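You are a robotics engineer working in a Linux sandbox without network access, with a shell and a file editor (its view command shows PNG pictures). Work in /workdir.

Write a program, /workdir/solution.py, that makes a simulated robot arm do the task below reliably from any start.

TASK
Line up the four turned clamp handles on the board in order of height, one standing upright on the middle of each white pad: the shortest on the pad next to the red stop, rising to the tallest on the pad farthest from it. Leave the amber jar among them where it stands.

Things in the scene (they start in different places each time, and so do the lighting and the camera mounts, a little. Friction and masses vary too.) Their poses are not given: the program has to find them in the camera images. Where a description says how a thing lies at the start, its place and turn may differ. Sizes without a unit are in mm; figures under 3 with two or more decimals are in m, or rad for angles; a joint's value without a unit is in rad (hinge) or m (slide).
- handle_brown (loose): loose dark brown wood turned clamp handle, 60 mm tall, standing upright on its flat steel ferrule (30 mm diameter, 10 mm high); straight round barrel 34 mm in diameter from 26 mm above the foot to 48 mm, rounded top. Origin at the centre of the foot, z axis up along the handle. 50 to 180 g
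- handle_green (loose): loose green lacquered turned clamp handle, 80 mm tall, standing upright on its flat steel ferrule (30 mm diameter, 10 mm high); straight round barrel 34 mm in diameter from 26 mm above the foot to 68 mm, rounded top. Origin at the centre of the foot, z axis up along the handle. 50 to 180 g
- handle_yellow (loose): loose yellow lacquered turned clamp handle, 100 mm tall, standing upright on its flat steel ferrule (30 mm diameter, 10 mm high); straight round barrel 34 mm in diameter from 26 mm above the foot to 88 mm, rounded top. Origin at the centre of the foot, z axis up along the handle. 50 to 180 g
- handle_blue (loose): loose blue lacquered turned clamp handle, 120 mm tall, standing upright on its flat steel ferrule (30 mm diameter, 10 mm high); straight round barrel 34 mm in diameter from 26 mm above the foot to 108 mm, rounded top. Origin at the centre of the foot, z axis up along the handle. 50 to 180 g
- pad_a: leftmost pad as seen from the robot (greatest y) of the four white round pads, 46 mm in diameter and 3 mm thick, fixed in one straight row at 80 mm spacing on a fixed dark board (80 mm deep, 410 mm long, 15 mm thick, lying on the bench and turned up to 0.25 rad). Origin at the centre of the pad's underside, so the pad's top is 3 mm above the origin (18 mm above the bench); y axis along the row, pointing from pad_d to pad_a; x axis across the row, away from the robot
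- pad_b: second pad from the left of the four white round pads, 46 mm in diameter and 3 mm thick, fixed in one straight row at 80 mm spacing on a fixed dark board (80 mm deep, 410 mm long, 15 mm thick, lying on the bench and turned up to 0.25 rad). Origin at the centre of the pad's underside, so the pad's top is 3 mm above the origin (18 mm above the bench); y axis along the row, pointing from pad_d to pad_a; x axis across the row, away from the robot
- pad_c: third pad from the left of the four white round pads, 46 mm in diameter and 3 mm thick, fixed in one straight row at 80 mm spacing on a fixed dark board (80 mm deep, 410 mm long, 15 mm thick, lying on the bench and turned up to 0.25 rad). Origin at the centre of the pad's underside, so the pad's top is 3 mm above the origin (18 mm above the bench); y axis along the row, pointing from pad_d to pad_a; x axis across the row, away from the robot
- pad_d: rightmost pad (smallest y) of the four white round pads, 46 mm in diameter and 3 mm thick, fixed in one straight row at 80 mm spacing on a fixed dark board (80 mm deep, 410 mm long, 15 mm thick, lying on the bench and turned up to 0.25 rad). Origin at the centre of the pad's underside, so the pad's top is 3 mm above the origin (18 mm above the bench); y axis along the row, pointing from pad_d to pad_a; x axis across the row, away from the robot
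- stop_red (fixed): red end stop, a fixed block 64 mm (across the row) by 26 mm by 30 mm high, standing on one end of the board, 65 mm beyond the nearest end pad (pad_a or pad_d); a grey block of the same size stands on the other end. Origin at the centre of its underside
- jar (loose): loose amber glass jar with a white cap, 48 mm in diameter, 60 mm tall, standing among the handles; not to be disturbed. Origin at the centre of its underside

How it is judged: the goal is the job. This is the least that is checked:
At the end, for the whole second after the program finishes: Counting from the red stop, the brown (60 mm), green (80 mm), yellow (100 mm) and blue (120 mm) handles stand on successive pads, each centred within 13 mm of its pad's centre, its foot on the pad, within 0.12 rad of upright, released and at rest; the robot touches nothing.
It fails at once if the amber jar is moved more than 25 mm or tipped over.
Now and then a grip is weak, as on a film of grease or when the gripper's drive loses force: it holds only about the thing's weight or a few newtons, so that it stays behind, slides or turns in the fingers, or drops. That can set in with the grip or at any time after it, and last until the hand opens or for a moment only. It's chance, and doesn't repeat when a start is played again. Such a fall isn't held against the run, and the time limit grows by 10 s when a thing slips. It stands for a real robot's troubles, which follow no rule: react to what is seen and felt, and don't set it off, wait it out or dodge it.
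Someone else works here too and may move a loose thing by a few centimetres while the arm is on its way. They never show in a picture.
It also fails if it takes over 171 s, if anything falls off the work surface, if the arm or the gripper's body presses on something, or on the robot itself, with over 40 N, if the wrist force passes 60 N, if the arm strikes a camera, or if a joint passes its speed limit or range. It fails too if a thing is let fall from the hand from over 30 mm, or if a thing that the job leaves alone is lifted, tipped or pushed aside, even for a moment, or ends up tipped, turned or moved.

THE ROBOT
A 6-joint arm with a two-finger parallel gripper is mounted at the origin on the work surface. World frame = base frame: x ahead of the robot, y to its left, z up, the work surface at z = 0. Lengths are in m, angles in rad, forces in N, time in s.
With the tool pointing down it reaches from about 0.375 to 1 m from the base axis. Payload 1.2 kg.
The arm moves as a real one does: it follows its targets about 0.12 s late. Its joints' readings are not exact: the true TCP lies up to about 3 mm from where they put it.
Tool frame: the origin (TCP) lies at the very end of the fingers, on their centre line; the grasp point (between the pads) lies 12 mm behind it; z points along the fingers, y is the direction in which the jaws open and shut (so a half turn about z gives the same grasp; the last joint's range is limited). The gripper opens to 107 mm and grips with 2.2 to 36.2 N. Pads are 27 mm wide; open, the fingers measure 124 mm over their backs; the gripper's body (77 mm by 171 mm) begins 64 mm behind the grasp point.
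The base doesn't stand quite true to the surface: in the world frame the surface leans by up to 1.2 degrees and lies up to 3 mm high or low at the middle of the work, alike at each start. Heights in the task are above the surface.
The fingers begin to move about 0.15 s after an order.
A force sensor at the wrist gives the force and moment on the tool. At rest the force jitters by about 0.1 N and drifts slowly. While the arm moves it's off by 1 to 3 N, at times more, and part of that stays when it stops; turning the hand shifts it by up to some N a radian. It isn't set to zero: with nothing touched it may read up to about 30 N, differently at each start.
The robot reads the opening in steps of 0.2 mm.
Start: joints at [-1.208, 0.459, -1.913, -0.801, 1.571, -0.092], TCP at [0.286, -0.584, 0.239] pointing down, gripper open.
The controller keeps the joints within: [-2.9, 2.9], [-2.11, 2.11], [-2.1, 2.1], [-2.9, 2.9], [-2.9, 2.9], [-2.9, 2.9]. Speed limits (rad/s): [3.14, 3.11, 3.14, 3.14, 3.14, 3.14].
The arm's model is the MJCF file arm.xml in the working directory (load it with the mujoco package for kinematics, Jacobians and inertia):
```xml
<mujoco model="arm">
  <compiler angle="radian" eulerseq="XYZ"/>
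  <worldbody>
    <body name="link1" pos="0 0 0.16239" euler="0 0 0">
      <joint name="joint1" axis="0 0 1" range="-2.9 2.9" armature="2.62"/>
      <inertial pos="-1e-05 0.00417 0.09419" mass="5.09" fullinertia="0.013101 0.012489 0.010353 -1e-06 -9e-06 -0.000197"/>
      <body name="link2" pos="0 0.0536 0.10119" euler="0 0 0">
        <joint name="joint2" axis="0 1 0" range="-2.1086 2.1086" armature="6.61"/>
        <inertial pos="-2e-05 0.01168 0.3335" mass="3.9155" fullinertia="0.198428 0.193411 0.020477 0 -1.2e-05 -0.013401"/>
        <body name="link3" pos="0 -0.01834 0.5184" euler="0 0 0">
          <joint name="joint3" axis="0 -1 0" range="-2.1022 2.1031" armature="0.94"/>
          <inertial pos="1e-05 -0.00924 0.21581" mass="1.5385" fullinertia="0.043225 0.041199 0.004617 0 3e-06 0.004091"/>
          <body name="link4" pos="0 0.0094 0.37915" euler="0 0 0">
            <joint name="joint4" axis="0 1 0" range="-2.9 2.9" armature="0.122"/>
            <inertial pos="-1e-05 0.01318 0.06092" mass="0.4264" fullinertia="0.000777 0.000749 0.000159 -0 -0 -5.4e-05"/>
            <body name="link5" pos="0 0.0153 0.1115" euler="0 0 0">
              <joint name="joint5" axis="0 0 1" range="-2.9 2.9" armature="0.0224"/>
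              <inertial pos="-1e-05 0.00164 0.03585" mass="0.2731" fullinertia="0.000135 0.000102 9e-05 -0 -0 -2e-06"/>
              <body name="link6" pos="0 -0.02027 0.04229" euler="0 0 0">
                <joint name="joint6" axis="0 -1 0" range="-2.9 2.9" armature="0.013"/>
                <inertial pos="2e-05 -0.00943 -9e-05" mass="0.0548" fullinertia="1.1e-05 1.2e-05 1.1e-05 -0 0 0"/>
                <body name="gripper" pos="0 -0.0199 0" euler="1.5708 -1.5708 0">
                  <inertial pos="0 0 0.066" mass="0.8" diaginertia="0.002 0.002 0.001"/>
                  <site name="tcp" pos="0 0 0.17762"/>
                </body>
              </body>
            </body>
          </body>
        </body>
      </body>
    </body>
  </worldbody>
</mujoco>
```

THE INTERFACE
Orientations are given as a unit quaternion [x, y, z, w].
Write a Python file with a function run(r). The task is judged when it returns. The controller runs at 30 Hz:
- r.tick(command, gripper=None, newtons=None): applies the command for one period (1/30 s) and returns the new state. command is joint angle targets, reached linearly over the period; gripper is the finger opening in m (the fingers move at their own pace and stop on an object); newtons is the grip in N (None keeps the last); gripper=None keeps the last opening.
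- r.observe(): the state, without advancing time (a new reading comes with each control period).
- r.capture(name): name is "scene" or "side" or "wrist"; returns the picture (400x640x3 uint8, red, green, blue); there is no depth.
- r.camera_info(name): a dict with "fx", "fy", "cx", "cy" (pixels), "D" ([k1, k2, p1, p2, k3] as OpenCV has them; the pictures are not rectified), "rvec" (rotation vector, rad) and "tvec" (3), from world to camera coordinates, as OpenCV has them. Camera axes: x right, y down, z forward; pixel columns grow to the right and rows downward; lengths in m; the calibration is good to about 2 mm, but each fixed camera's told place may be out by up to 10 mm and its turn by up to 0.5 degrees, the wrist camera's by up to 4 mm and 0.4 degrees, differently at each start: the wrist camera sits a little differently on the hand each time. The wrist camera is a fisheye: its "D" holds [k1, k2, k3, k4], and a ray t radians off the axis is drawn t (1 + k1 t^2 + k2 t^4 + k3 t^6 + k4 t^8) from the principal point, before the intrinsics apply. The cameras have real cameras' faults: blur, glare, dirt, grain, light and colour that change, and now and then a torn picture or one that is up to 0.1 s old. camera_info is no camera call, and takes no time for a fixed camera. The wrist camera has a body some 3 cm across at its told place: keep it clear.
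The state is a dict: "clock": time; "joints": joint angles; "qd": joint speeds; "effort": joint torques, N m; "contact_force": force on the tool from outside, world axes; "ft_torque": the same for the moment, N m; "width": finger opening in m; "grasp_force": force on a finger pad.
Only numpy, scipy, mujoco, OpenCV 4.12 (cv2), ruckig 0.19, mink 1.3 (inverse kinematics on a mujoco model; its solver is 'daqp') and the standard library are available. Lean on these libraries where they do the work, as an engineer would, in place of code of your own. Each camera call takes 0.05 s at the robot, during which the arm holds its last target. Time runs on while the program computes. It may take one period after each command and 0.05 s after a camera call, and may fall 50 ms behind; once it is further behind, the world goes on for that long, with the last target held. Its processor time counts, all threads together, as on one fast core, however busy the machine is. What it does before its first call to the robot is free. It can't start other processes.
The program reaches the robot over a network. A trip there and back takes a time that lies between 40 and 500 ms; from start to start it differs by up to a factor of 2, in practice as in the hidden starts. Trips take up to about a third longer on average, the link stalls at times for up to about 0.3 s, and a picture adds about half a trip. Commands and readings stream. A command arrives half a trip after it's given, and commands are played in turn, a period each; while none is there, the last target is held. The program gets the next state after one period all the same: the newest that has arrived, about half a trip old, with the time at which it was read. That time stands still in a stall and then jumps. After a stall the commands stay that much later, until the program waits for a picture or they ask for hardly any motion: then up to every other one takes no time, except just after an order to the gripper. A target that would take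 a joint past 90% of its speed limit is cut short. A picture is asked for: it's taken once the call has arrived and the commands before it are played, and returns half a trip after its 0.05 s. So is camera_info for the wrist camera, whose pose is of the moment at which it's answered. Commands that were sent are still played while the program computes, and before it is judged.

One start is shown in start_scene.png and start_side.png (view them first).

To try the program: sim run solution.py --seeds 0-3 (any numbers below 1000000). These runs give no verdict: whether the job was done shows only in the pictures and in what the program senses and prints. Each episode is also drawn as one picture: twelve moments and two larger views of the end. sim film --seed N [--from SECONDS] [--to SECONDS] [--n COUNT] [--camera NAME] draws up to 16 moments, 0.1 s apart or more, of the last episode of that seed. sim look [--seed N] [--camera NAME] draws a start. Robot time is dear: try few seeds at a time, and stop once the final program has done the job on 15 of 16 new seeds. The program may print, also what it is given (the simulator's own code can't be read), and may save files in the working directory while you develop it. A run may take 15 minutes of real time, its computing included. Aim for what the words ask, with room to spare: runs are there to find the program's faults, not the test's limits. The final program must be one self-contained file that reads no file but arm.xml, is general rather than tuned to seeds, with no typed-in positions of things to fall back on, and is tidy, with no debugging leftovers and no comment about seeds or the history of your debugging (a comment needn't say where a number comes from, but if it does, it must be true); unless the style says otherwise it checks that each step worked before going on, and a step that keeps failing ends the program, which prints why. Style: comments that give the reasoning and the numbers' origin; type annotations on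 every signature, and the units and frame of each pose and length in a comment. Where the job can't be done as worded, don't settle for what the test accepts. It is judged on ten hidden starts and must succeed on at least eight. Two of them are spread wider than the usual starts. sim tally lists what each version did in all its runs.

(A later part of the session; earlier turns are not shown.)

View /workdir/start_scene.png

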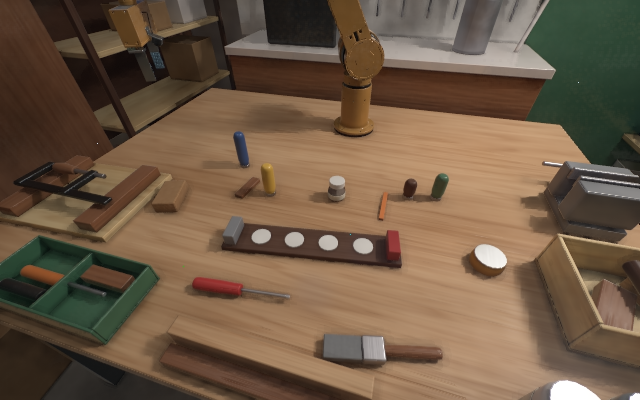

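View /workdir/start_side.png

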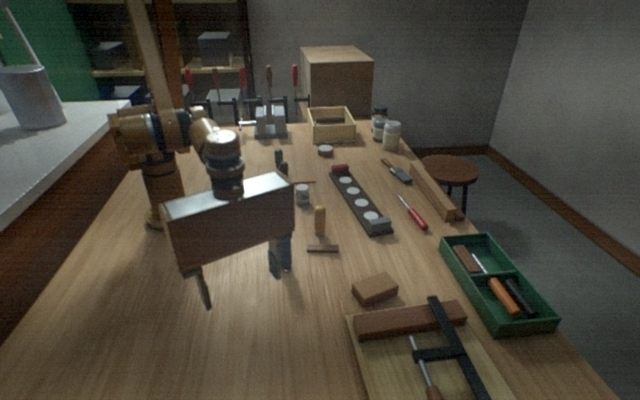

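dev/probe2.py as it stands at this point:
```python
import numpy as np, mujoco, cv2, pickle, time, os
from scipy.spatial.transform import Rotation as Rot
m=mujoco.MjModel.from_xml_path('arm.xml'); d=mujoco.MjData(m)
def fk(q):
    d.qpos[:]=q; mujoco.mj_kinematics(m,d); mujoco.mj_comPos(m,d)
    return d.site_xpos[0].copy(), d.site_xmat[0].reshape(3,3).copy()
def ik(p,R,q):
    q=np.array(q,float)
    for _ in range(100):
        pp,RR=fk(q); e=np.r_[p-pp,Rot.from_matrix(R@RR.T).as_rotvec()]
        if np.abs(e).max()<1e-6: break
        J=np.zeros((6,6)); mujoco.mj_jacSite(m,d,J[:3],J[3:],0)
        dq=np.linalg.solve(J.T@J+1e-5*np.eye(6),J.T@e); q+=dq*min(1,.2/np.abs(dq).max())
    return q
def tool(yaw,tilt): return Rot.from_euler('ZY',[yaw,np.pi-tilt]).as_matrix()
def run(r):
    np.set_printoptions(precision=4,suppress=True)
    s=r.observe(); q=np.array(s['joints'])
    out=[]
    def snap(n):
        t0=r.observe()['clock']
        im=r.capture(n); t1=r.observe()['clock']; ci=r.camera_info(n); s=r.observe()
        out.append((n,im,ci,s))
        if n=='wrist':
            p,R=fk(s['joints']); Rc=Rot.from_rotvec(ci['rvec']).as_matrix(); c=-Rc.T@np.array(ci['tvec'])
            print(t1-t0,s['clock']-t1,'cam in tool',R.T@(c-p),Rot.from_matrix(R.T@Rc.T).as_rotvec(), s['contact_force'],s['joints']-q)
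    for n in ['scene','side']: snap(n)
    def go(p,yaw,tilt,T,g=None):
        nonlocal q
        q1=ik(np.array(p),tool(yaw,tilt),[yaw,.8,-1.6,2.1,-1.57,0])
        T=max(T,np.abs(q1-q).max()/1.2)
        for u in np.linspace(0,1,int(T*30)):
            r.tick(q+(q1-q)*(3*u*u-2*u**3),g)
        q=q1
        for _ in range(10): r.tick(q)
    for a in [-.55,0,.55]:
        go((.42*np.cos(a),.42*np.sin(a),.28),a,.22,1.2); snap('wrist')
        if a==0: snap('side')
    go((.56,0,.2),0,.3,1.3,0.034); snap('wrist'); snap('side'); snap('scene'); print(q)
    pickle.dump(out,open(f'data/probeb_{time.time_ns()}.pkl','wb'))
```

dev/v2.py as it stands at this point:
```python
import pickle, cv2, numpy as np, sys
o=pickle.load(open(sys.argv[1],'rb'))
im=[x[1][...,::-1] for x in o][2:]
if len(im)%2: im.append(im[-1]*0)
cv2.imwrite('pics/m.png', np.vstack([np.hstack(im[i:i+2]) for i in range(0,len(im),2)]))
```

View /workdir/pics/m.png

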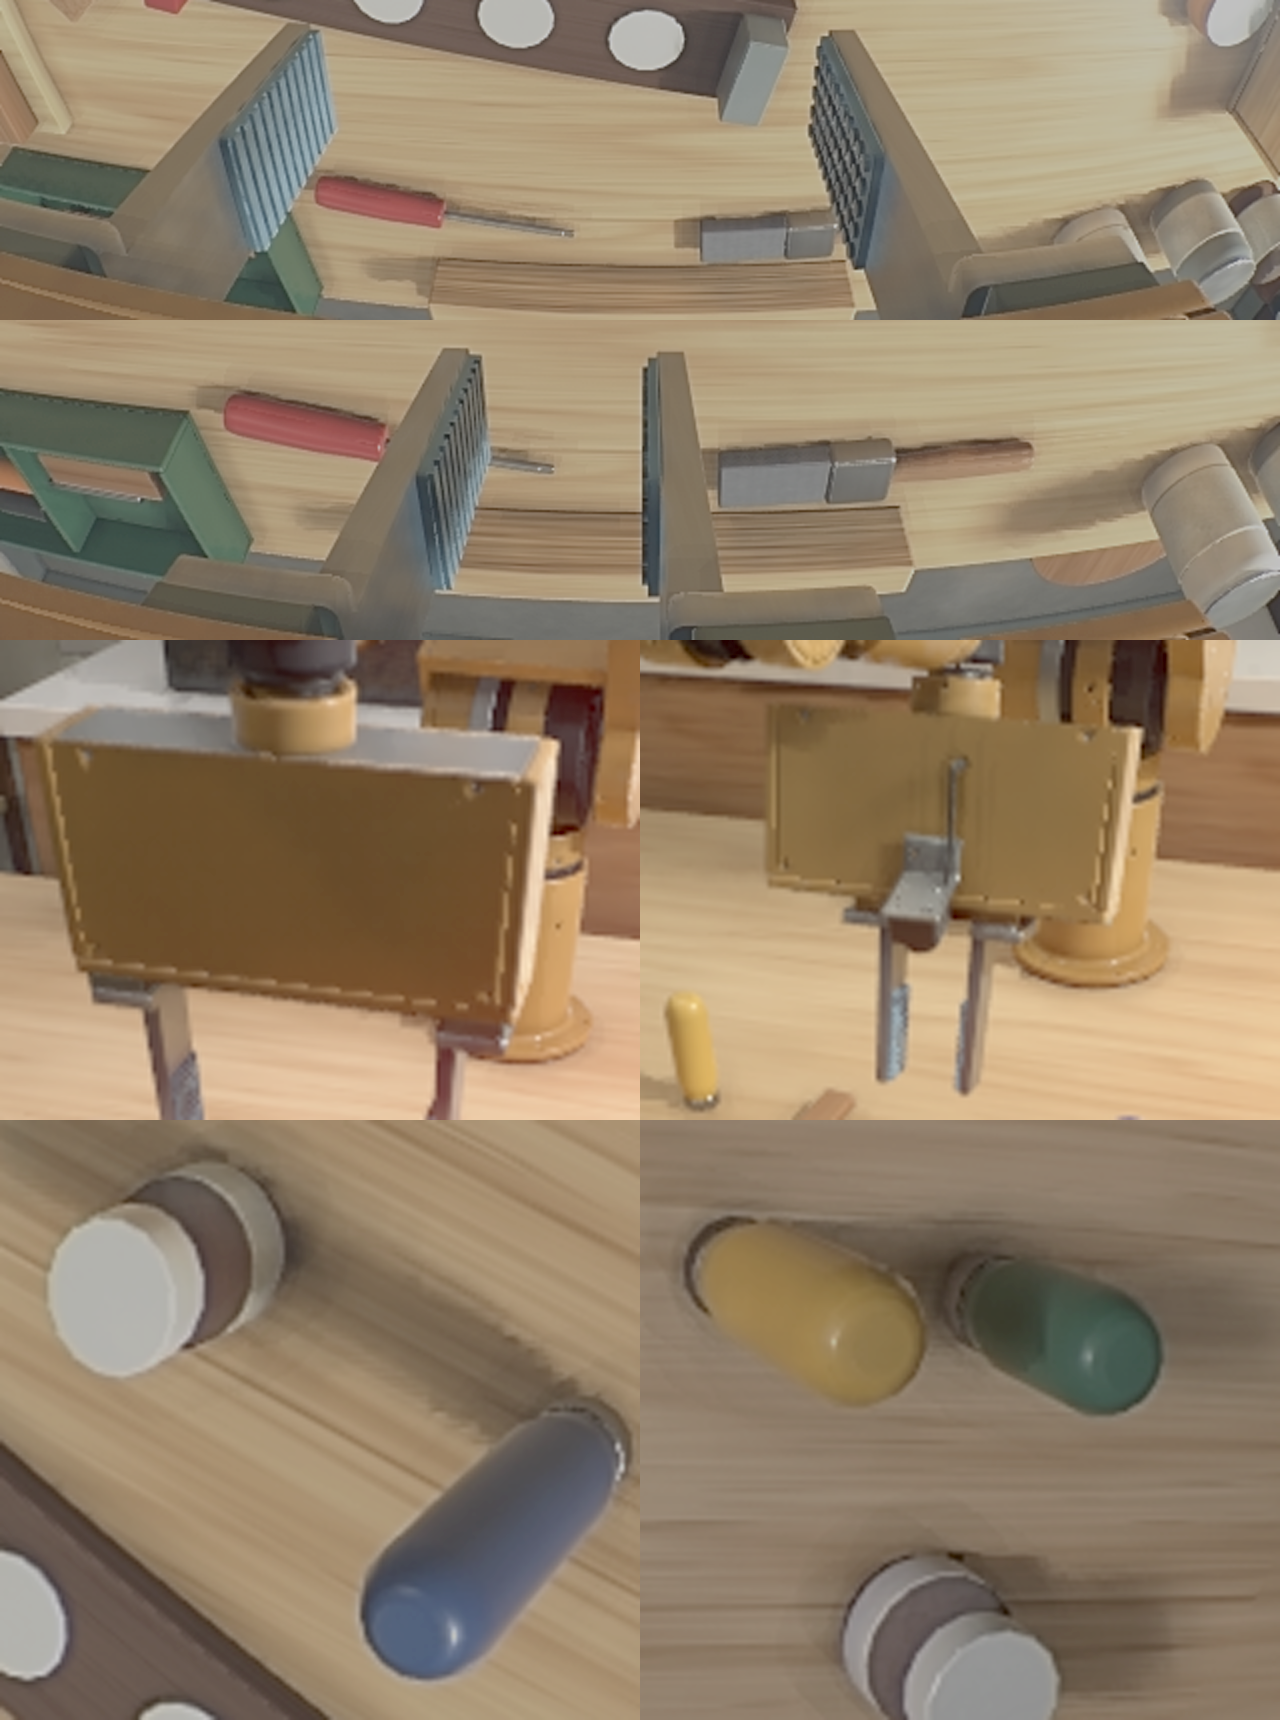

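```bash
cd /workdir; mkdir -p dev/parts; cat > dev/parts/1_head.py <<'E'
"""Stand the four clamp handles on the board's pads, shortest next to the red stop.

Method
  1. Fold the wrist back under the forearm. With the wrist as it starts, the elbow's limit keeps a
     downward tool outside a radius of about 0.62 m, and the handles stand nearer than that.
  2. Survey the bench with the wrist camera. Things are found by colour and then located by
     fitting their known outlines to the edges in the pictures.
  3. Move the handles, tallest first, looking again before and after every step. A handle that was
     moved, stayed behind, slid or fell is found again and dealt with as it now stands or lies.
  4. Finish when a last look shows every handle upright on the middle of its pad.

Units and frames
  Lengths in m, angles in rad, forces in N, times in s, picture positions in pixels (px).
  A pose is a 4x4 matrix, in the world (base) frame unless its comment says otherwise.
  Tool frame: origin at the finger tips, z along the fingers, y across the jaws; camera on the +x side.
  Handle and jar frames: origin at the centre of the foot, z along the axis.
  Board frame: origin midway along the row, level with the pads' tops; y along the row, z up.
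"""
from __future__ import annotations

import itertools
from dataclasses import dataclass
from typing import Any, Callable, Iterator, Sequence

import cv2
import mink
import mujoco
import numpy as np
import ruckig
from scipy.interpolate import CubicSpline
from scipy.optimize import least_squares
from scipy.spatial.transform import Rotation, Slerp
from scipy.special import expit

Array = np.ndarray
cv2.setNumThreads(1)  # processor time is charged for all threads together

# ---- Dimensions from the task description (m) ----
HEIGHT = {"brown": 0.060, "green": 0.080, "yellow": 0.100, "blue": 0.120}  # in order from the red stop
BARREL_RADIUS, FERRULE_RADIUS = 0.017, 0.015
FERRULE_TOP, BARREL_START, CROWN = 0.010, 0.026, 0.012  # CROWN: height of the rounded top
PAD_RADIUS, PAD_TOP, PAD_THICKNESS = 0.023, 0.018, 0.003  # PAD_TOP: above the bench
PAD_Y = np.array([-0.12, -0.04, 0.04, 0.12])  # board frame
BOARD_SIZE = np.array([0.080, 0.410, 0.015])
STOP_SIZE, STOP_Y = np.array([0.064, 0.026, 0.030]), 0.185  # STOP_Y: board frame
JAR_RADIUS, JAR_HEIGHT = 0.024, 0.060
GRASP_DEPTH = 0.012  # grasp point behind the finger tips
FULL_OPENING = 0.107
PERIOD = 1 / 30  # s

# ---- Dimensions estimated from camera pictures (m) ----
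CAP_RADIUS = 0.021  # the jar's white cap
CROWN_FLAT = 0.008  # radius of the flat on a handle's top


class Failure(Exception):
    """A step did not work; the message says why."""


# ======================================== Geometry ========================================

def pose(position: Sequence[float] = (0, 0, 0), turn: Sequence[float] = (0, 0, 0)) -> Array:
    """Pose from a position (m) and a rotation vector (rad)."""
    matrix = np.eye(4)
    matrix[:3, :3] = cv2.Rodrigues(np.asarray(turn, float))[0]
    matrix[:3, 3] = position
    return matrix


def apply(frame: Array, points: Array | Sequence[float]) -> Array:
    """Points (m) given in `frame`, expressed in the frame that `frame` itself is given in."""
    return np.asarray(points) @ frame[:3, :3].T + frame[:3, 3]


def unit(vectors: Array) -> Array:
    """The vectors (last axis) scaled to length 1."""
    return vectors / (np.linalg.norm(vectors, axis=-1, keepdims=True) + 1e-12)


def at_height(frame: Array, z: float) -> Array:
    """The pose moved straight up or down to world height z (m)."""
    return pose((0, 0, z - frame[2, 3])) @ frame


def lean(frame: Array) -> float:
    """Angle (rad) between the frame's z axis and the vertical."""
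    return float(np.arccos(np.clip(frame[2, 2], -1, 1)))


def rings(profile: Sequence[tuple[float, float]]) -> Array:
    """Surface points (m) of a turned shape, from its (radius, height) profile (m)."""
    angle = np.linspace(0, 2 * np.pi, 48, endpoint=False)
    return np.vstack([np.c_[r * np.cos(angle), r * np.sin(angle), np.full_like(angle, z)] for r, z in profile])


def handle_shape(height: float) -> Array:
    """Surface points (m, handle frame) of the wooden part of a handle."""
    crown = [(CROWN_FLAT + (BARREL_RADIUS - CROWN_FLAT) * np.cos(a), height - CROWN + CROWN * np.sin(a))
             for a in np.linspace(0, np.pi / 2, 5)]
    return rings([(0.013, FERRULE_TOP), (0.0155, 0.018), (BARREL_RADIUS, BARREL_START)] + crown)


# Each shape is a list of convex parts, as surface points (m) in the thing's own frame.
SHAPE = {name: [handle_shape(height)] for name, height in HEIGHT.items()}
SHAPE["jar"] = [rings([(CAP_RADIUS, JAR_HEIGHT), (CAP_RADIUS, JAR_HEIGHT - 0.010)])]
SHAPE["board"] = [rings([(PAD_RADIUS, 0.0)]) + (0, y, 0) for y in PAD_Y]

E
cat > dev/parts/2_vision.py <<'E'

# ========================================= Vision =========================================

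class View:
    """A wrist-camera picture, the pose it was taken from, and its colour maps."""

    def __init__(self, image: Array, lens: dict[str, Any], mount: Array, tool: Array, opening: float) -> None:
        """mount: the camera's pose in the tool frame; tool: the tool's pose; opening: of the fingers (m)."""
        self.lens, self.tool = lens, tool
        self.camera = tool @ mount
        self.centre = self.camera[:3, 3]
        self.free = self._beside_hand(image.shape[:2], opening)
        # Colours are taken relative to the bench, which fills most of every picture. That cancels
        # exposure and the colour of the light. The added 8 grey levels tame the grain in dark parts.
        rgb = cv2.GaussianBlur(image.astype(np.float32), (0, 0), 1.0) + 8
        self.rgb = rgb / np.median(rgb[::4, ::4][self.free[::4, ::4] > 0], axis=0)
        self._log = cv2.split(cv2.log(self.rgb))
        self._maps: dict[str, Array] = {}

    def _beside_hand(self, size: tuple[int, int], opening: float) -> Array:
        """Mask that is 1 where the picture shows the scene and 0 where it shows the hand."""
        mask = np.ones(size, np.float32)
        mask[[0, -1]] = mask[:, [0, -1]] = 0
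        inner = opening / 2
        for side in (-1, 1):  # finger and its carriage; extents in the tool frame (m)
            for extent in ([(-0.016, 0.016), (inner - 0.001, inner + 0.012), (-0.076, 0.002)],
                           [(-0.020, 0.020), (inner, inner + 0.036), (-0.076, -0.064)]):
                corners = np.array(list(itertools.product(*extent))) * (1, side, 1)
                hull = cv2.convexHull(self.project(apply(self.tool, corners)).astype(np.int32))
                cv2.fillConvexPoly(mask, hull, 0)
        edge = self.project(apply(self.tool, [(0.041, y, -0.076) for y in np.linspace(-0.09, 0.09, 13)]))
        body = np.vstack([edge, edge[::-1] + (0, size[0])])  # the body hides all below its front edge
        cv2.fillPoly(mask, [body.astype(np.int32)], 0)
        return cv2.erode(mask, np.ones((5, 5), np.uint8))

    def project(self, points: Array) -> Array:
        """Pixels of world points (m), by the fisheye model."""
        local = (points - self.centre) @ self.camera[:3, :3]
        across = np.hypot(local[..., 0], local[..., 1]) + 1e-12
        angle = np.arctan2(across, local[..., 2])
        scale = angle * np.polyval([*self.lens["D"][::-1], 1.0], angle ** 2) / across
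        return local[..., :2] * scale[..., None] * (self.lens["fx"], self.lens["fy"]) \
            + (self.lens["cx"], self.lens["cy"])

    def on_level(self, pixels: Array, z: float) -> Array:
        """World points (m) at height z (m) that are drawn at the pixels."""
        lens = self.lens
        matrix = np.array([[lens["fx"], 0, lens["cx"]], [0, lens["fy"], lens["cy"]], [0, 0, 1]])
        flat = cv2.fisheye.undistortPoints(pixels[None].astype(float), matrix, np.asarray(lens["D"], float))[0]
        rays = np.c_[flat, np.ones(len(flat))] @ self.camera[:3, :3].T
        return self.centre + rays * ((z - self.centre[2]) / np.minimum(rays[:, 2:], -1e-3))

    def colour(self, name: str) -> Array:
        """How well each pixel matches the named thing's colour, 0 to 1."""
        if name not in self._maps:
            red, green, blue = self._log
            light, greener, bluer = (red + green + blue) / 3, green - red, blue - green
            tests = {
                "blue": lambda: [bluer - 0.45, blue - red - 0.70, 0.25 - light],
                "green": lambda: [greener - 0.30, greener - bluer - 0.12],
                "yellow": lambda: [-bluer - 0.28, greener + 0.22],
                "brown": lambda: [(-light - 0.50) / 2, (0.02 - greener) * 1.5, 0.35 - bluer, greener + 0.65],
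                "red": lambda: [-greener - 0.40, bluer - 0.05],
                "jar": lambda: [blue - red - 0.22, light + 0.05],
                "board": lambda: [blue - red - 0.22, light + 0.05],
            }[name]()
            self._maps[name] = expit(np.minimum.reduce(tests) / 0.05)
        return self._maps[name]


def sample(picture: Array, pixels: Array) -> Array:
    """Values of a picture at a two-dimensional array of pixels; 0 outside it."""
    return cv2.remap(picture, pixels.astype(np.float32), None, cv2.INTER_LINEAR)


@dataclass
class Fit:
    """A fitted pose, and the share (0 to 1) of its visible outline that lies on edges in the pictures."""
    pose: Array
    support: float


def outline(view: View, part: Array, frame: Array) -> tuple[Array, Array]:
    """Evenly spaced points (m, thing's frame) on a convex part's outline, and their outward normals in the picture."""
    pixels = view.project(apply(frame, part))
    hull = cv2.convexHull(pixels.astype(np.float32), returnPoints=False)[:, 0]
    hull = np.append(hull, hull[0])
    arc = np.r_[0, np.cumsum(np.linalg.norm(np.diff(pixels[hull], axis=0), axis=1))]
    stations = np.linspace(0, arc[-1], 64, endpoint=False)
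    points = np.column_stack([np.interp(stations, arc, part[hull, i]) for i in range(3)])
    drawn = view.project(apply(frame, points))
    tangent = unit(np.roll(drawn, -1, 0) - np.roll(drawn, 1, 0))
    return points, tangent[:, ::-1] * (1, -1)


def find_edges(view: View, name: str, frame: Array, reach: int) -> tuple[Array, Array, Array, Array]:
    """Search `reach` px to either side of the thing's outline for the edge at which its colour ends.

    Returns, for the visible outline points: the points (m, thing's frame), their normals, the edges'
    pixels, and whether a clear edge was found.
    """
    points, normals = map(np.vstack, zip(*(outline(view, part, frame) for part in SHAPE[name])))
    steps = np.arange(-reach - 3, reach + 4)
    lines = view.project(apply(frame, points))[:, None] + steps[:, None] * normals[:, None]
    free, match, rgb = sample(view.free, lines), sample(view.colour(name), lines), sample(view.rgb, lines)
    slope = np.linalg.norm(rgb[:, 2:] - rgb[:, :-2], axis=2)[:, 1:-1] * free[:, 2:-2]
    strength = slope[:, 1:-1] * (match[:, :-6] + 0.05) * (1.05 - 0.8 * match[:, 6:]) * free[:, :-6] * free[:, 6:]
    best = np.argmax(strength * np.exp(-0.5 * (steps[3:-3] / reach) ** 2), axis=1)
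    rows = np.arange(len(points))
    before, peak, after = (slope[rows, best + i] for i in range(3))
    fraction = np.clip(0.5 * (after - before) / np.maximum(2 * peak - before - after, 1e-6), -1, 1)
    edges = lines[rows, best + 3] + fraction[:, None] * normals
    visible = free[:, reach:-reach].min(axis=1) > 0.9
    return points[visible], normals[visible], edges[visible], (strength[rows, best] > 0.02)[visible]


def fit_outline(views: Sequence[View], name: str, guess: Array, spread: Sequence[float]) -> Fit:
    """Refine a thing's pose so that its outline lies on the edges in all the views.

    spread: how far the guess may be out, along (m) and about (rad) the thing's own x, y and z axes.
    """
    def placed(change: Array) -> Array:
        return guess @ pose(*np.split(change * spread, 2))

    def gaps(change: Array) -> Array:
        frame = placed(change)
        return np.concatenate([np.sum((view.project(apply(frame, points[clear])) - edges[clear]) * normals[clear], 1)
                               for view, (points, normals, edges, clear) in zip(views, found)])

    def residuals(change: Array) -> Array:
        # Cauchy loss with a scale of 1 px, so that stray edges don't pull. Neighbouring outline
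        # points err alike, so each counts for less than an independent measurement.
        gap = gaps(change)
        return np.r_[0.7 * np.sign(gap) * np.sqrt(np.log1p(gap ** 2)), change]

    change = np.zeros(6)
    for reach in (9, 5, 3):
        found = [find_edges(view, name, placed(change), reach) for view in views]
        change = least_squares(residuals, change, method="lm", diff_step=None, xtol=1e-3, ftol=1e-3, max_nfev=60).x
    visible = sum(len(points) for points, *_ in found)
    # At least 30 points are counted, so that a sliver of outline can't make a confident fit.
    return Fit(placed(change), float(np.sum(np.abs(gaps(change)) < 1.5) / max(visible, 30)))


def colour_scores(views: Sequence[View], name: str, feet: Array, axes: Array) -> Array:
    """For each guess at a handle (foot in m, unit axis): its colour inside the outline less that around it."""
    total, weight = np.zeros(len(feet)), np.zeros(len(feet))
    low, high = BARREL_START - 0.002, HEIGHT[name] - 0.014
    stations = np.linspace(low, high, 4)
    # Probes: height on the axis (m), then offsets in barrel radii across and along the axis as it is seen.
    inside = [(z, side, 0) for z in stations for side in (-0.65, 0, 0.65)] + [(high, 0, 0.6), (low, 0, -0.4)] * 2
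    around = [(z, side, 0) for z in stations for side in (-1.4, 1.4)] \
        + [(z, side, end * along) for z, end in ((high, 1), (low, -1)) for side, along in ((-1, 1), (0, 1.4), (1, 1))]
    probes, count = np.array(inside + around), len(inside)
    for view in views:
        sight = unit(feet + axes * (low + high) / 2 - view.centre)
        across = unit(np.cross(sight, axes))
        basis = np.stack([axes, BARREL_RADIUS * across, BARREL_RADIUS * np.cross(across, sight)], axis=1)
        pixels = view.project(feet[:, None] + probes @ basis)
        free = sample(view.free, pixels)
        match = sample(view.colour(name), pixels) * free
        score = match[:, :count].sum(1) / (free[:, :count].sum(1) + 1e-3) \
            - match[:, count:].sum(1) / (free[:, count:].sum(1) + 1e-3)
        seen = free[:, :count].mean(1) ** 2
        total, weight = total + seen * score, weight + seen
    return total / np.maximum(weight, 0.6)  # a handle that is mostly hidden scores low


def plan_view(views: Sequence[View], z: float, kernel: Array, grid: Array) -> Array:
    """Brightness of the level z (m) seen from above, filtered by `kernel` and averaged over the views.

    grid: the world x, y (m) of each cell.
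    """
    points = np.dstack([grid, np.full(grid.shape[:2], z)])
    total, weight = 0.0, 0.0
    for view in views:
        pixels = view.project(points)
        white = sample(view.colour("board"), pixels)
        seen = cv2.erode(sample(view.free, pixels), np.ones((11, 11), np.uint8))
        total, weight = total + seen * cv2.filter2D(white, -1, kernel), weight + seen
    return total / np.maximum(weight, 1.0)


def white_discs(views: Sequence[View], z: float, radius: float) -> list[Array]:
    """Centres (m, world) of the white level discs of this radius (m) at height z (m), clearest first."""
    cell = 0.004
    grid = np.dstack(np.meshgrid(np.arange(0.25, 0.90, cell), np.arange(-0.55, 0.55, cell)))  # the part in reach
    distance = np.hypot(*np.mgrid[-10:11, -10:11]) * cell
    disc, ring = distance < radius - 0.003, (distance > radius + 0.005) & (distance < radius + 0.016)
    score = plan_view(views, z, disc / disc.sum() - ring / ring.sum(), grid)
    peaks = (score == cv2.dilate(score, np.ones((11, 11), np.uint8))) & (score > 0.3)
    return [np.r_[centre, z] for centre in grid[peaks][np.argsort(-score[peaks])][:12]]


def find_board(views: Sequence[View]) -> Array:
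    """The board's pose, with its y axis pointing away from the red stop."""
    discs = white_discs(views, PAD_TOP, PAD_RADIUS)
    fits = []
    for first, last in itertools.combinations(discs, 2):
        row = last - first
        guess = pose((first + last) / 2, (0, 0, np.arctan2(-row[0], row[1])))
        misses = [min(np.linalg.norm(apply(guess, (0, y, 0)) - disc) for disc in discs) for y in PAD_Y]
        if max(misses) < 0.012:
            fits.append(fit_outline(views, "board", guess, (0.01, 0.01, 0.01, 0.02, 0.01, 0.05)))
    best = max(fits, key=lambda fit: fit.support, default=None)
    if best is None or best.support < 0.5:
        raise Failure("the row of four pads was not found")
    top = np.dstack(np.meshgrid(np.linspace(-0.024, 0.024, 7), np.linspace(-0.008, 0.008, 3),
                                STOP_SIZE[2] - PAD_THICKNESS))
    redness = []
    for end in (-STOP_Y, STOP_Y):
        pixels = [view.project(apply(best.pose, top + (0, end, 0))) for view in views]
        seen = sum(sample(view.free, at).sum() for view, at in zip(views, pixels))
        red = sum((sample(view.colour("red"), at) * sample(view.free, at)).sum() for view, at in zip(views, pixels))
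        redness.append(red / max(seen, 1))
    if abs(redness[0] - redness[1]) < 0.2:
        raise Failure("the red stop could not be told from the grey one")
    return best.pose if redness[0] > redness[1] else best.pose @ pose(turn=(0, 0, np.pi))

E
cat > dev/off.py <<'E'
import pickle,glob,sys,time
src=''.join(open(f).read() for f in sorted(glob.glob('dev/parts/[12]_*.py'))); exec(src)
np.set_printoptions(precision=4,suppress=True,linewidth=170)
m=mujoco.MjModel.from_xml_path('arm.xml'); d=mujoco.MjData(m)
def fk(q):
    d.qpos[:]=q; mujoco.mj_kinematics(m,d); T=np.eye(4); T[:3,:3]=d.site_xmat[0].reshape(3,3); T[:3,3]=d.site_xpos[0]; return T
def draw(im,v,name,T,col):
    for part in SHAPE[name]:
        p,n=outline(v,part,T)
        for u in v.project(apply(T,p)):
            if abs(u).max()<2000: cv2.circle(im,tuple((u*16).astype(int)),8,col,-1,cv2.LINE_AA,4)
for k,f in enumerate(sorted(glob.glob('data/probe*'))):
    o=[x for x in pickle.load(open(f,'rb')) if x[0]=='wrist'][-4:]
    views=[]
    for n,im,ci,s in o:
        T=fk(s['joints']); mount=np.linalg.inv(T)@np.linalg.inv(pose(ci['tvec'],ci['rvec']))
        views.append(View(im,ci,mount,T,s['width']))
    t=time.process_time(); B=find_board(views[:3]); print('board',B[:3,3],B[:3,2],time.process_time()-t)
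    for v in views: ft=fit_outline([v],'board',B,(0.01, 0.01, 0.01, 0.02, 0.01, 0.05)); print('  ',ft.pose[:3,3],ft.pose[:3,2],ft.support)
    res={'board':B}
    for c in white_discs(views[:3],.06,.021):
        ft=fit_outline(views[:3],'jar',pose(c-(0,0,.06)),(.01,.01,.005,.01,.01,1e-3)); print('jar?',c,ft.pose[:3,3],ft.support)
        res.setdefault('jar',ft.pose)
    for name in HEIGHT:
        t=time.process_time()
        g=np.stack(np.meshgrid(np.arange(.3,.75,.006),np.arange(-.5,.5,.006),0),-1).reshape(-1,3)
        sc=colour_scores(views[:3],name,g,np.tile([0,0,1.],(len(g),1))); i=sc.argmax(); t1=time.process_time()
        ft=fit_outline(views[:3],name,pose(g[i]),(.01,.01,.005,.01,.01,1e-3))
        print(name,g[i],sc[i],sc[np.linalg.norm(g-g[i],axis=1)>.04].max(),ft.pose[:3,3],ft.support,t1-t,time.process_time()-t1)
        res[name]=ft.pose
        for v in views:
            f2=fit_outline([v],name,ft.pose,(.01,.01,.005,.01,.01,1e-3))
            px=v.project(apply(ft.pose,[[(0,0,z) for z in np.linspace(.03,HEIGHT[name]-.005,5)]])); r_,g_,b_=np.log(sample(v.rgb,px)[0]+1e-6).T
            if f2.support>0: print('   ',f2.pose[:3,3],round(f2.support,2),'light/greener/bluer',np.median([(r_+g_+b_)/3,g_-r_,b_-g_],axis=1))
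    rows=[]
    for v,x in zip(views,o):
        im=(x[1][...,::-1]*(.6+.4*v.free[...,None])).astype(np.uint8).copy()
        for n,T in res.items(): draw(im,v,n,T,(255,0,255))
        cm=sum(v.colour(n)[...,None]*np.array(c) for n,c in [('blue',(255,0,0)),('green',(0,255,0)),('yellow',(0,255,255)),('brown',(40,80,140)),('red',(0,0,255)),('jar',(200,200,200))])
        rows.append(np.hstack([im,np.clip(cm,0,255).astype(np.uint8)]))
    cv2.imwrite(f'pics/m{k}.png',np.vstack(rows))
E
python dev/off.py
```

View /workdir/pics/m1.png

```text
board [ 0.6326 -0.1015  0.0164] [-0.0011 -0.0098  1.    ] 0.2813918310000001
   [ 0.6348 -0.1028  0.0186] [ 0.0017 -0.0129  0.9999] 1.0
   [ 0.6324 -0.101   0.017 ] [-0.0014 -0.0023  1.    ] 1.0
   [ 0.6304 -0.104   0.0128] [-0.0018 -0.0006  1.    ] 1.0
   [ 0.632  -0.1019  0.0168] [-0.009 -0.001  1.   ] 1.0
jar? [ 0.634 -0.13   0.06 ] [ 0.6333 -0.1394 -0.032 ] 0.6257668711656442
jar? [ 0.634 -0.202  0.06 ] [ 0.6361 -0.2093 -0.0105] 0.5963302752293578
jar? [0.414 0.01  0.06 ] [0.411  0.0096 0.0025] 0.768595041322314
jar? [0.542 0.426 0.06 ] [0.5471 0.4253 0.0032] 0.40625
jar? [ 0.626 -0.086  0.06 ] [ 0.629  -0.0807 -0.0042] 0.21875
jar? [ 0.626 -0.014  0.06 ] [ 0.6235 -0.0203  0.0133] 0.296875
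jar? [0.626 0.018 0.06 ] [ 0.6277  0.0163 -0.0075] 0.3645833333333333
brown [ 0.378 -0.272  0.   ] 0.8452181506712767 0.575182527673166 [ 0.376  -0.2749 -0.0004] 0.48484848484848486 0.7052187810000001 0.041499982999999574
    [ 0.3755 -0.2748 -0.0013] 0.47 light/greener/bluer [-1.0179 -0.1507  0.0389]
green [ 0.51  -0.002  0.   ] 0.5924573540687561 0.06007775757461786 [ 0.51   -0.0052 -0.0035] 0.4895833333333333 0.2905422350000002 0.055276514
    [ 0.51   -0.0004 -0.0096] 0.77 light/greener/bluer [-0.8626  0.3552 -0.0008]
    [ 0.5099 -0.0053 -0.0055] 0.64 light/greener/bluer [-0.4511  0.4833  0.1018]
    [ 0.5068 -0.0106 -0.0091] 0.77 light/greener/bluer [-0.5839  0.4614  0.0327]
yellow [0.516 0.076 0.   ] 0.7128198321272687 0.15425565319129156 [0.5168 0.0759 0.0007] 0.6529411764705882 0.2410641619999998 0.033047068000000124
    [ 0.5183  0.0773 -0.0002] 0.98 light/greener/bluer [-0.633 -0.111 -0.409]
    [ 0.5145  0.0767 -0.0083] 0.86 light/greener/bluer [-0.5167 -0.0634 -0.3087]
    [ 0.515   0.0741 -0.0032] 0.81 light/greener/bluer [-0.1122 -0.0686 -0.4198]
    [0.5171 0.0776 0.0007] 0.1 light/greener/bluer [-0.7224 -0.1347 -0.3998]
blue [0.438 0.4   0.   ] 0.499676913022995 0.21698341742157937 [0.4344 0.4018 0.0016] 0.35714285714285715 0.3141006190000004 0.05287844999999969
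    [0.434  0.4014 0.0025] 0.4 light/greener/bluer [0.0781 0.0155 0.0156]
board [ 0.5965 -0.0971  0.0137] [0.0021 0.0098 1.    ] 0.222319508
   [ 0.596  -0.0986  0.0179] [-0.001  -0.0023  1.    ] 1.0
   [ 0.5946 -0.0963  0.0157] [0.     0.0039 1.    ] 1.0
   [ 0.5922 -0.096   0.0142] [-0.0009  0.0134  0.9999] 1.0
   [ 0.5942 -0.0954  0.0154] [ 0.0002 -0.0001  1.    ] 1.0
jar? [ 0.554 -0.138  0.06 ] [ 0.5641 -0.1383 -0.0125] 0.344
jar? [ 0.454 -0.022  0.06 ] [ 0.4609 -0.0242 -0.0072] 0.5625
jar? [ 0.534 -0.186  0.06 ] [ 0.5477 -0.1948 -0.0031] 0.45569620253164556
jar? [ 0.57  -0.058  0.06 ] [ 0.6034 -0.0578 -0.0403] 0.6666666666666666
jar? [0.582 0.41  0.06 ] [0.582  0.4065 0.0065] 0.6875
jar? [0.582 0.022 0.06 ] [ 0.6212  0.0205 -0.0406] 0.6761363636363636
jar? [0.818 0.546 0.06 ] [0.8178 0.5628 0.005 ] 0.5576923076923077
brown [ 0.468 -0.158  0.   ] 0.4963424950838089 0.4069037586450577 [ 0.4715 -0.1566 -0.0099] 0.71875 0.8137854220000005 0.047396571000000165
    [ 0.4776 -0.1568 -0.0163] 1.0 light/greener/bluer [-0.5652  0.0294  0.3287]
    [ 0.4731 -0.159  -0.0155] 0.97 light/greener/bluer [-0.592  -0.0495  0.1582]
    [ 0.4688 -0.1569 -0.0117] 0.93 light/greener/bluer [-0.5939 -0.0569  0.155 ]
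green [0.414 0.388 0.   ] 0.07267138216913024 0.030608860543525677 [ 0.4186  0.3984 -0.0062] 0.6440677966101694 0.21034668899999964 0.040103283000000545
    [ 0.4202  0.4003 -0.0063] 0.5 light/greener/bluer [-13.8155   0.       0.    ]
    [ 0.418   0.3979 -0.0067] 0.72 light/greener/bluer [-0.6761  0.3013  0.2481]
yellow [ 0.354 -0.266  0.   ] 0.5268529057502747 0.09584351629018784 [ 0.3512 -0.2667 -0.0058] 0.703125 0.2076791060000005 0.04904310000000045
    [ 0.3541 -0.2688 -0.0087] 0.75 light/greener/bluer [-0.0839 -0.0207 -0.3009]
    [ 0.3514 -0.2694 -0.0114] 0.89 light/greener/bluer [-0.1036 -0.0314 -0.3544]
blue [0.462 0.106 0.   ] 0.2974362131190895 0.13941066713528483 [ 0.464   0.101  -0.0103] 0.4431137724550898 0.27886044899999973 0.04367352099999877
    [ 0.4701  0.1071 -0.0108] 0.78 light/greener/bluer [-0.1999  0.2181  0.3673]
    [ 0.4674  0.104  -0.0138] 0.45 light/greener/bluer [-0.6566  0.1525  0.3662]
    [ 0.4649  0.1007 -0.0128] 0.75 light/greener/bluer [-0.7     0.23    0.4647]
    [ 0.462   0.1015 -0.0115] 0.33 light/greener/bluer [-0.7617  0.1085  0.3027]
```

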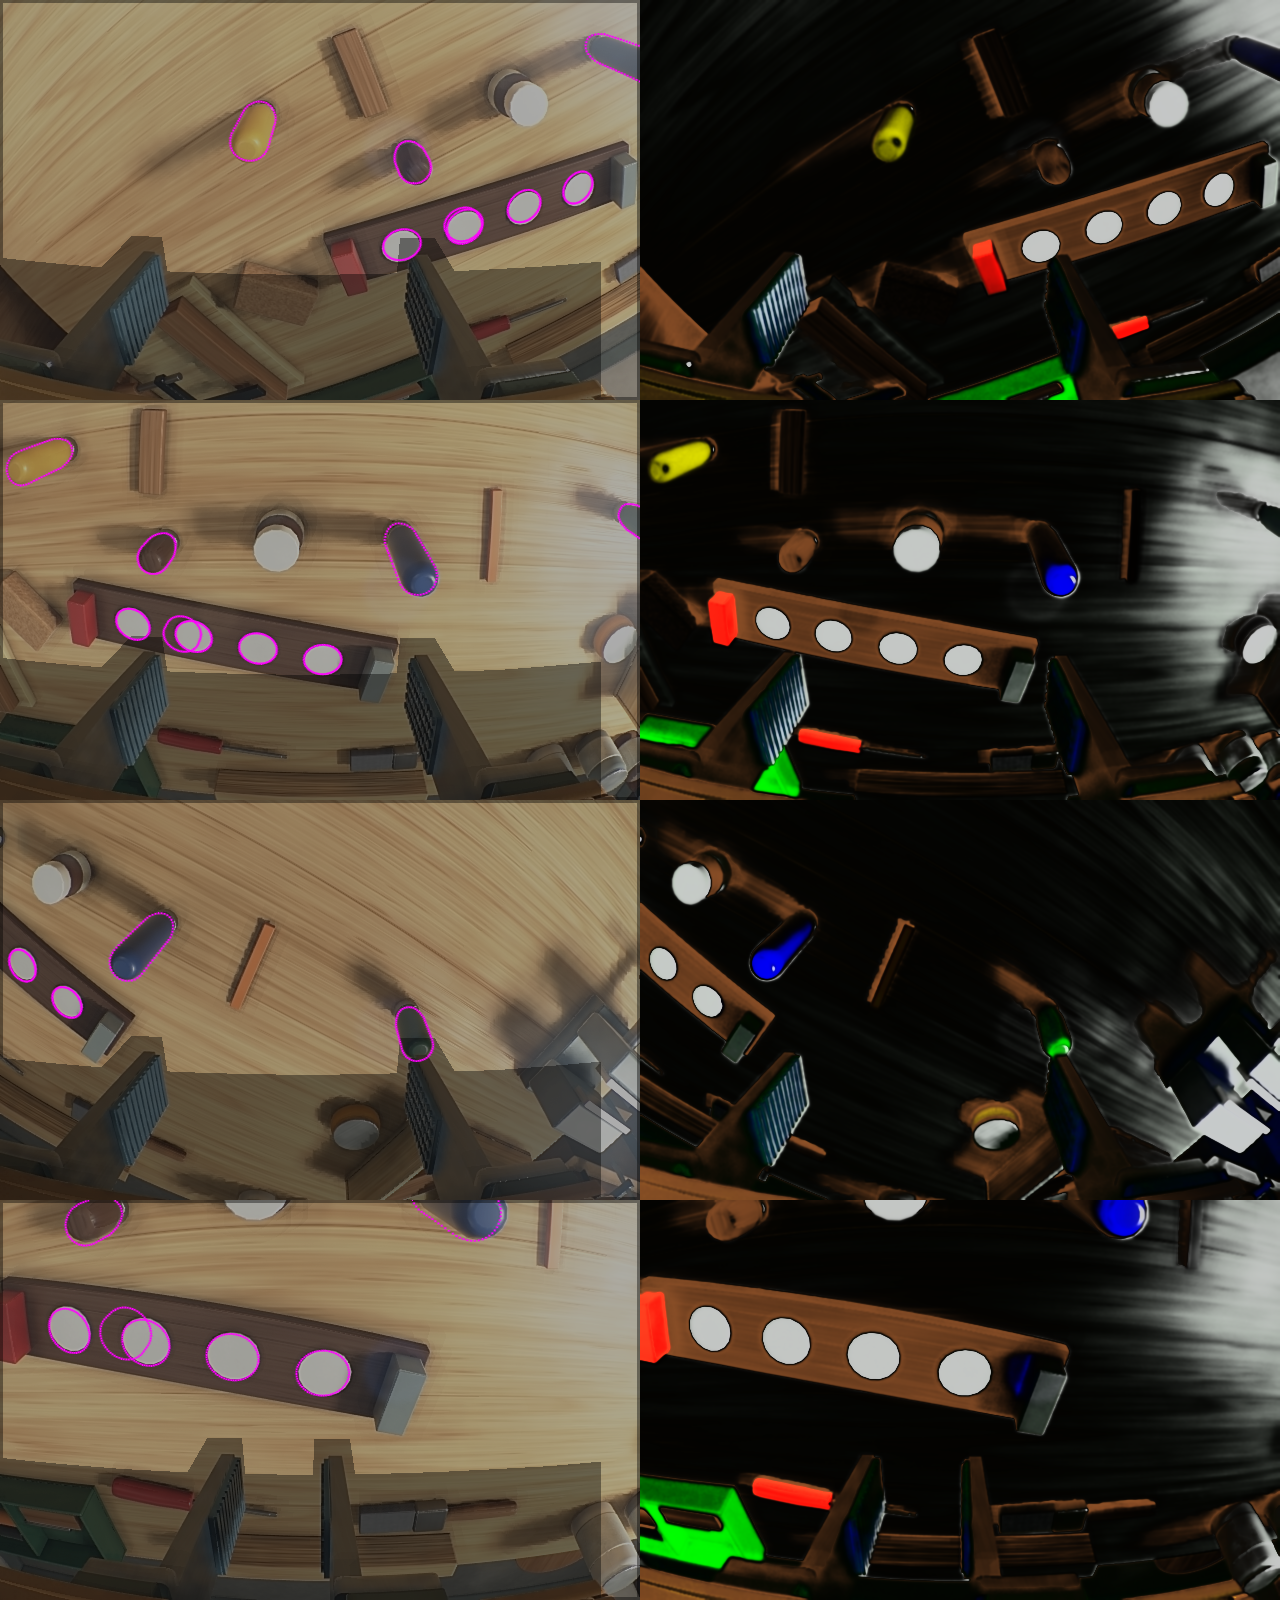

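```bash
cd /workdir; python - <<'E'
s=open('dev/probe2.py').read()
a=s.index("    for a in [-.55"); b=s.index("    pickle.dump")
s=s[:a]+"""    for a in [-.7,-.23,.23,.7]:
        go((.37*np.cos(a),.37*np.sin(a),.29),a,.24,.9); snap('wrist')
"""+s[b:].replace('probeb','survey')
s=s.replace("for n in ['scene','side']: snap(n)","snap('scene')").replace("print(t1-t0","(t1-t0")
open('dev/probe3.py','w').write(s)
E
sim run dev/probe3.py --seeds 4-9 | grep -v drawn; python - <<'E'
import pickle,glob,cv2,numpy as np
rows=[np.hstack([x[1][...,::-1] for x in pickle.load(open(f,'rb'))[1:]]) for f in sorted(glob.glob('data/survey*'))]
cv2.imwrite('pics/m.png',cv2.resize(np.vstack(rows),None,fx=.75,fy=.75,interpolation=cv2.INTER_AREA))
E
```

View /workdir/pics/m.png

```text
seed 4: ran (10.52 s)
  peaks (forces smoothed over 0.04 s; joint_speed as a share of its limit): {'wrist_N': 0.91, 'joint_speed': 0.58}
seed 5: ran (10.47 s)
  peaks (forces smoothed over 0.04 s; joint_speed as a share of its limit): {'wrist_N': 0.81, 'joint_speed': 0.58}
seed 6: ran (10.3 s)
  peaks (forces smoothed over 0.04 s; joint_speed as a share of its limit): {'wrist_N': 0.98, 'joint_speed': 0.58}
seed 7: ran (9.97 s)
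  peaks (forces smoothed over 0.04 s; joint_speed as a share of its limit): {'wrist_N': 0.93, 'joint_speed': 0.58}
seed 8: ran (9.71 s)
  peaks (forces smoothed over 0.04 s; joint_speed as a share of its limit): {'wrist_N': 1.39, 'joint_speed': 0.58}
seed 9: ran (10.5 s)
  peaks (forces smoothed over 0.04 s; joint_speed as a share of its limit): {'wrist_N': 0.81, 'joint_speed': 0.58}
6 run
```

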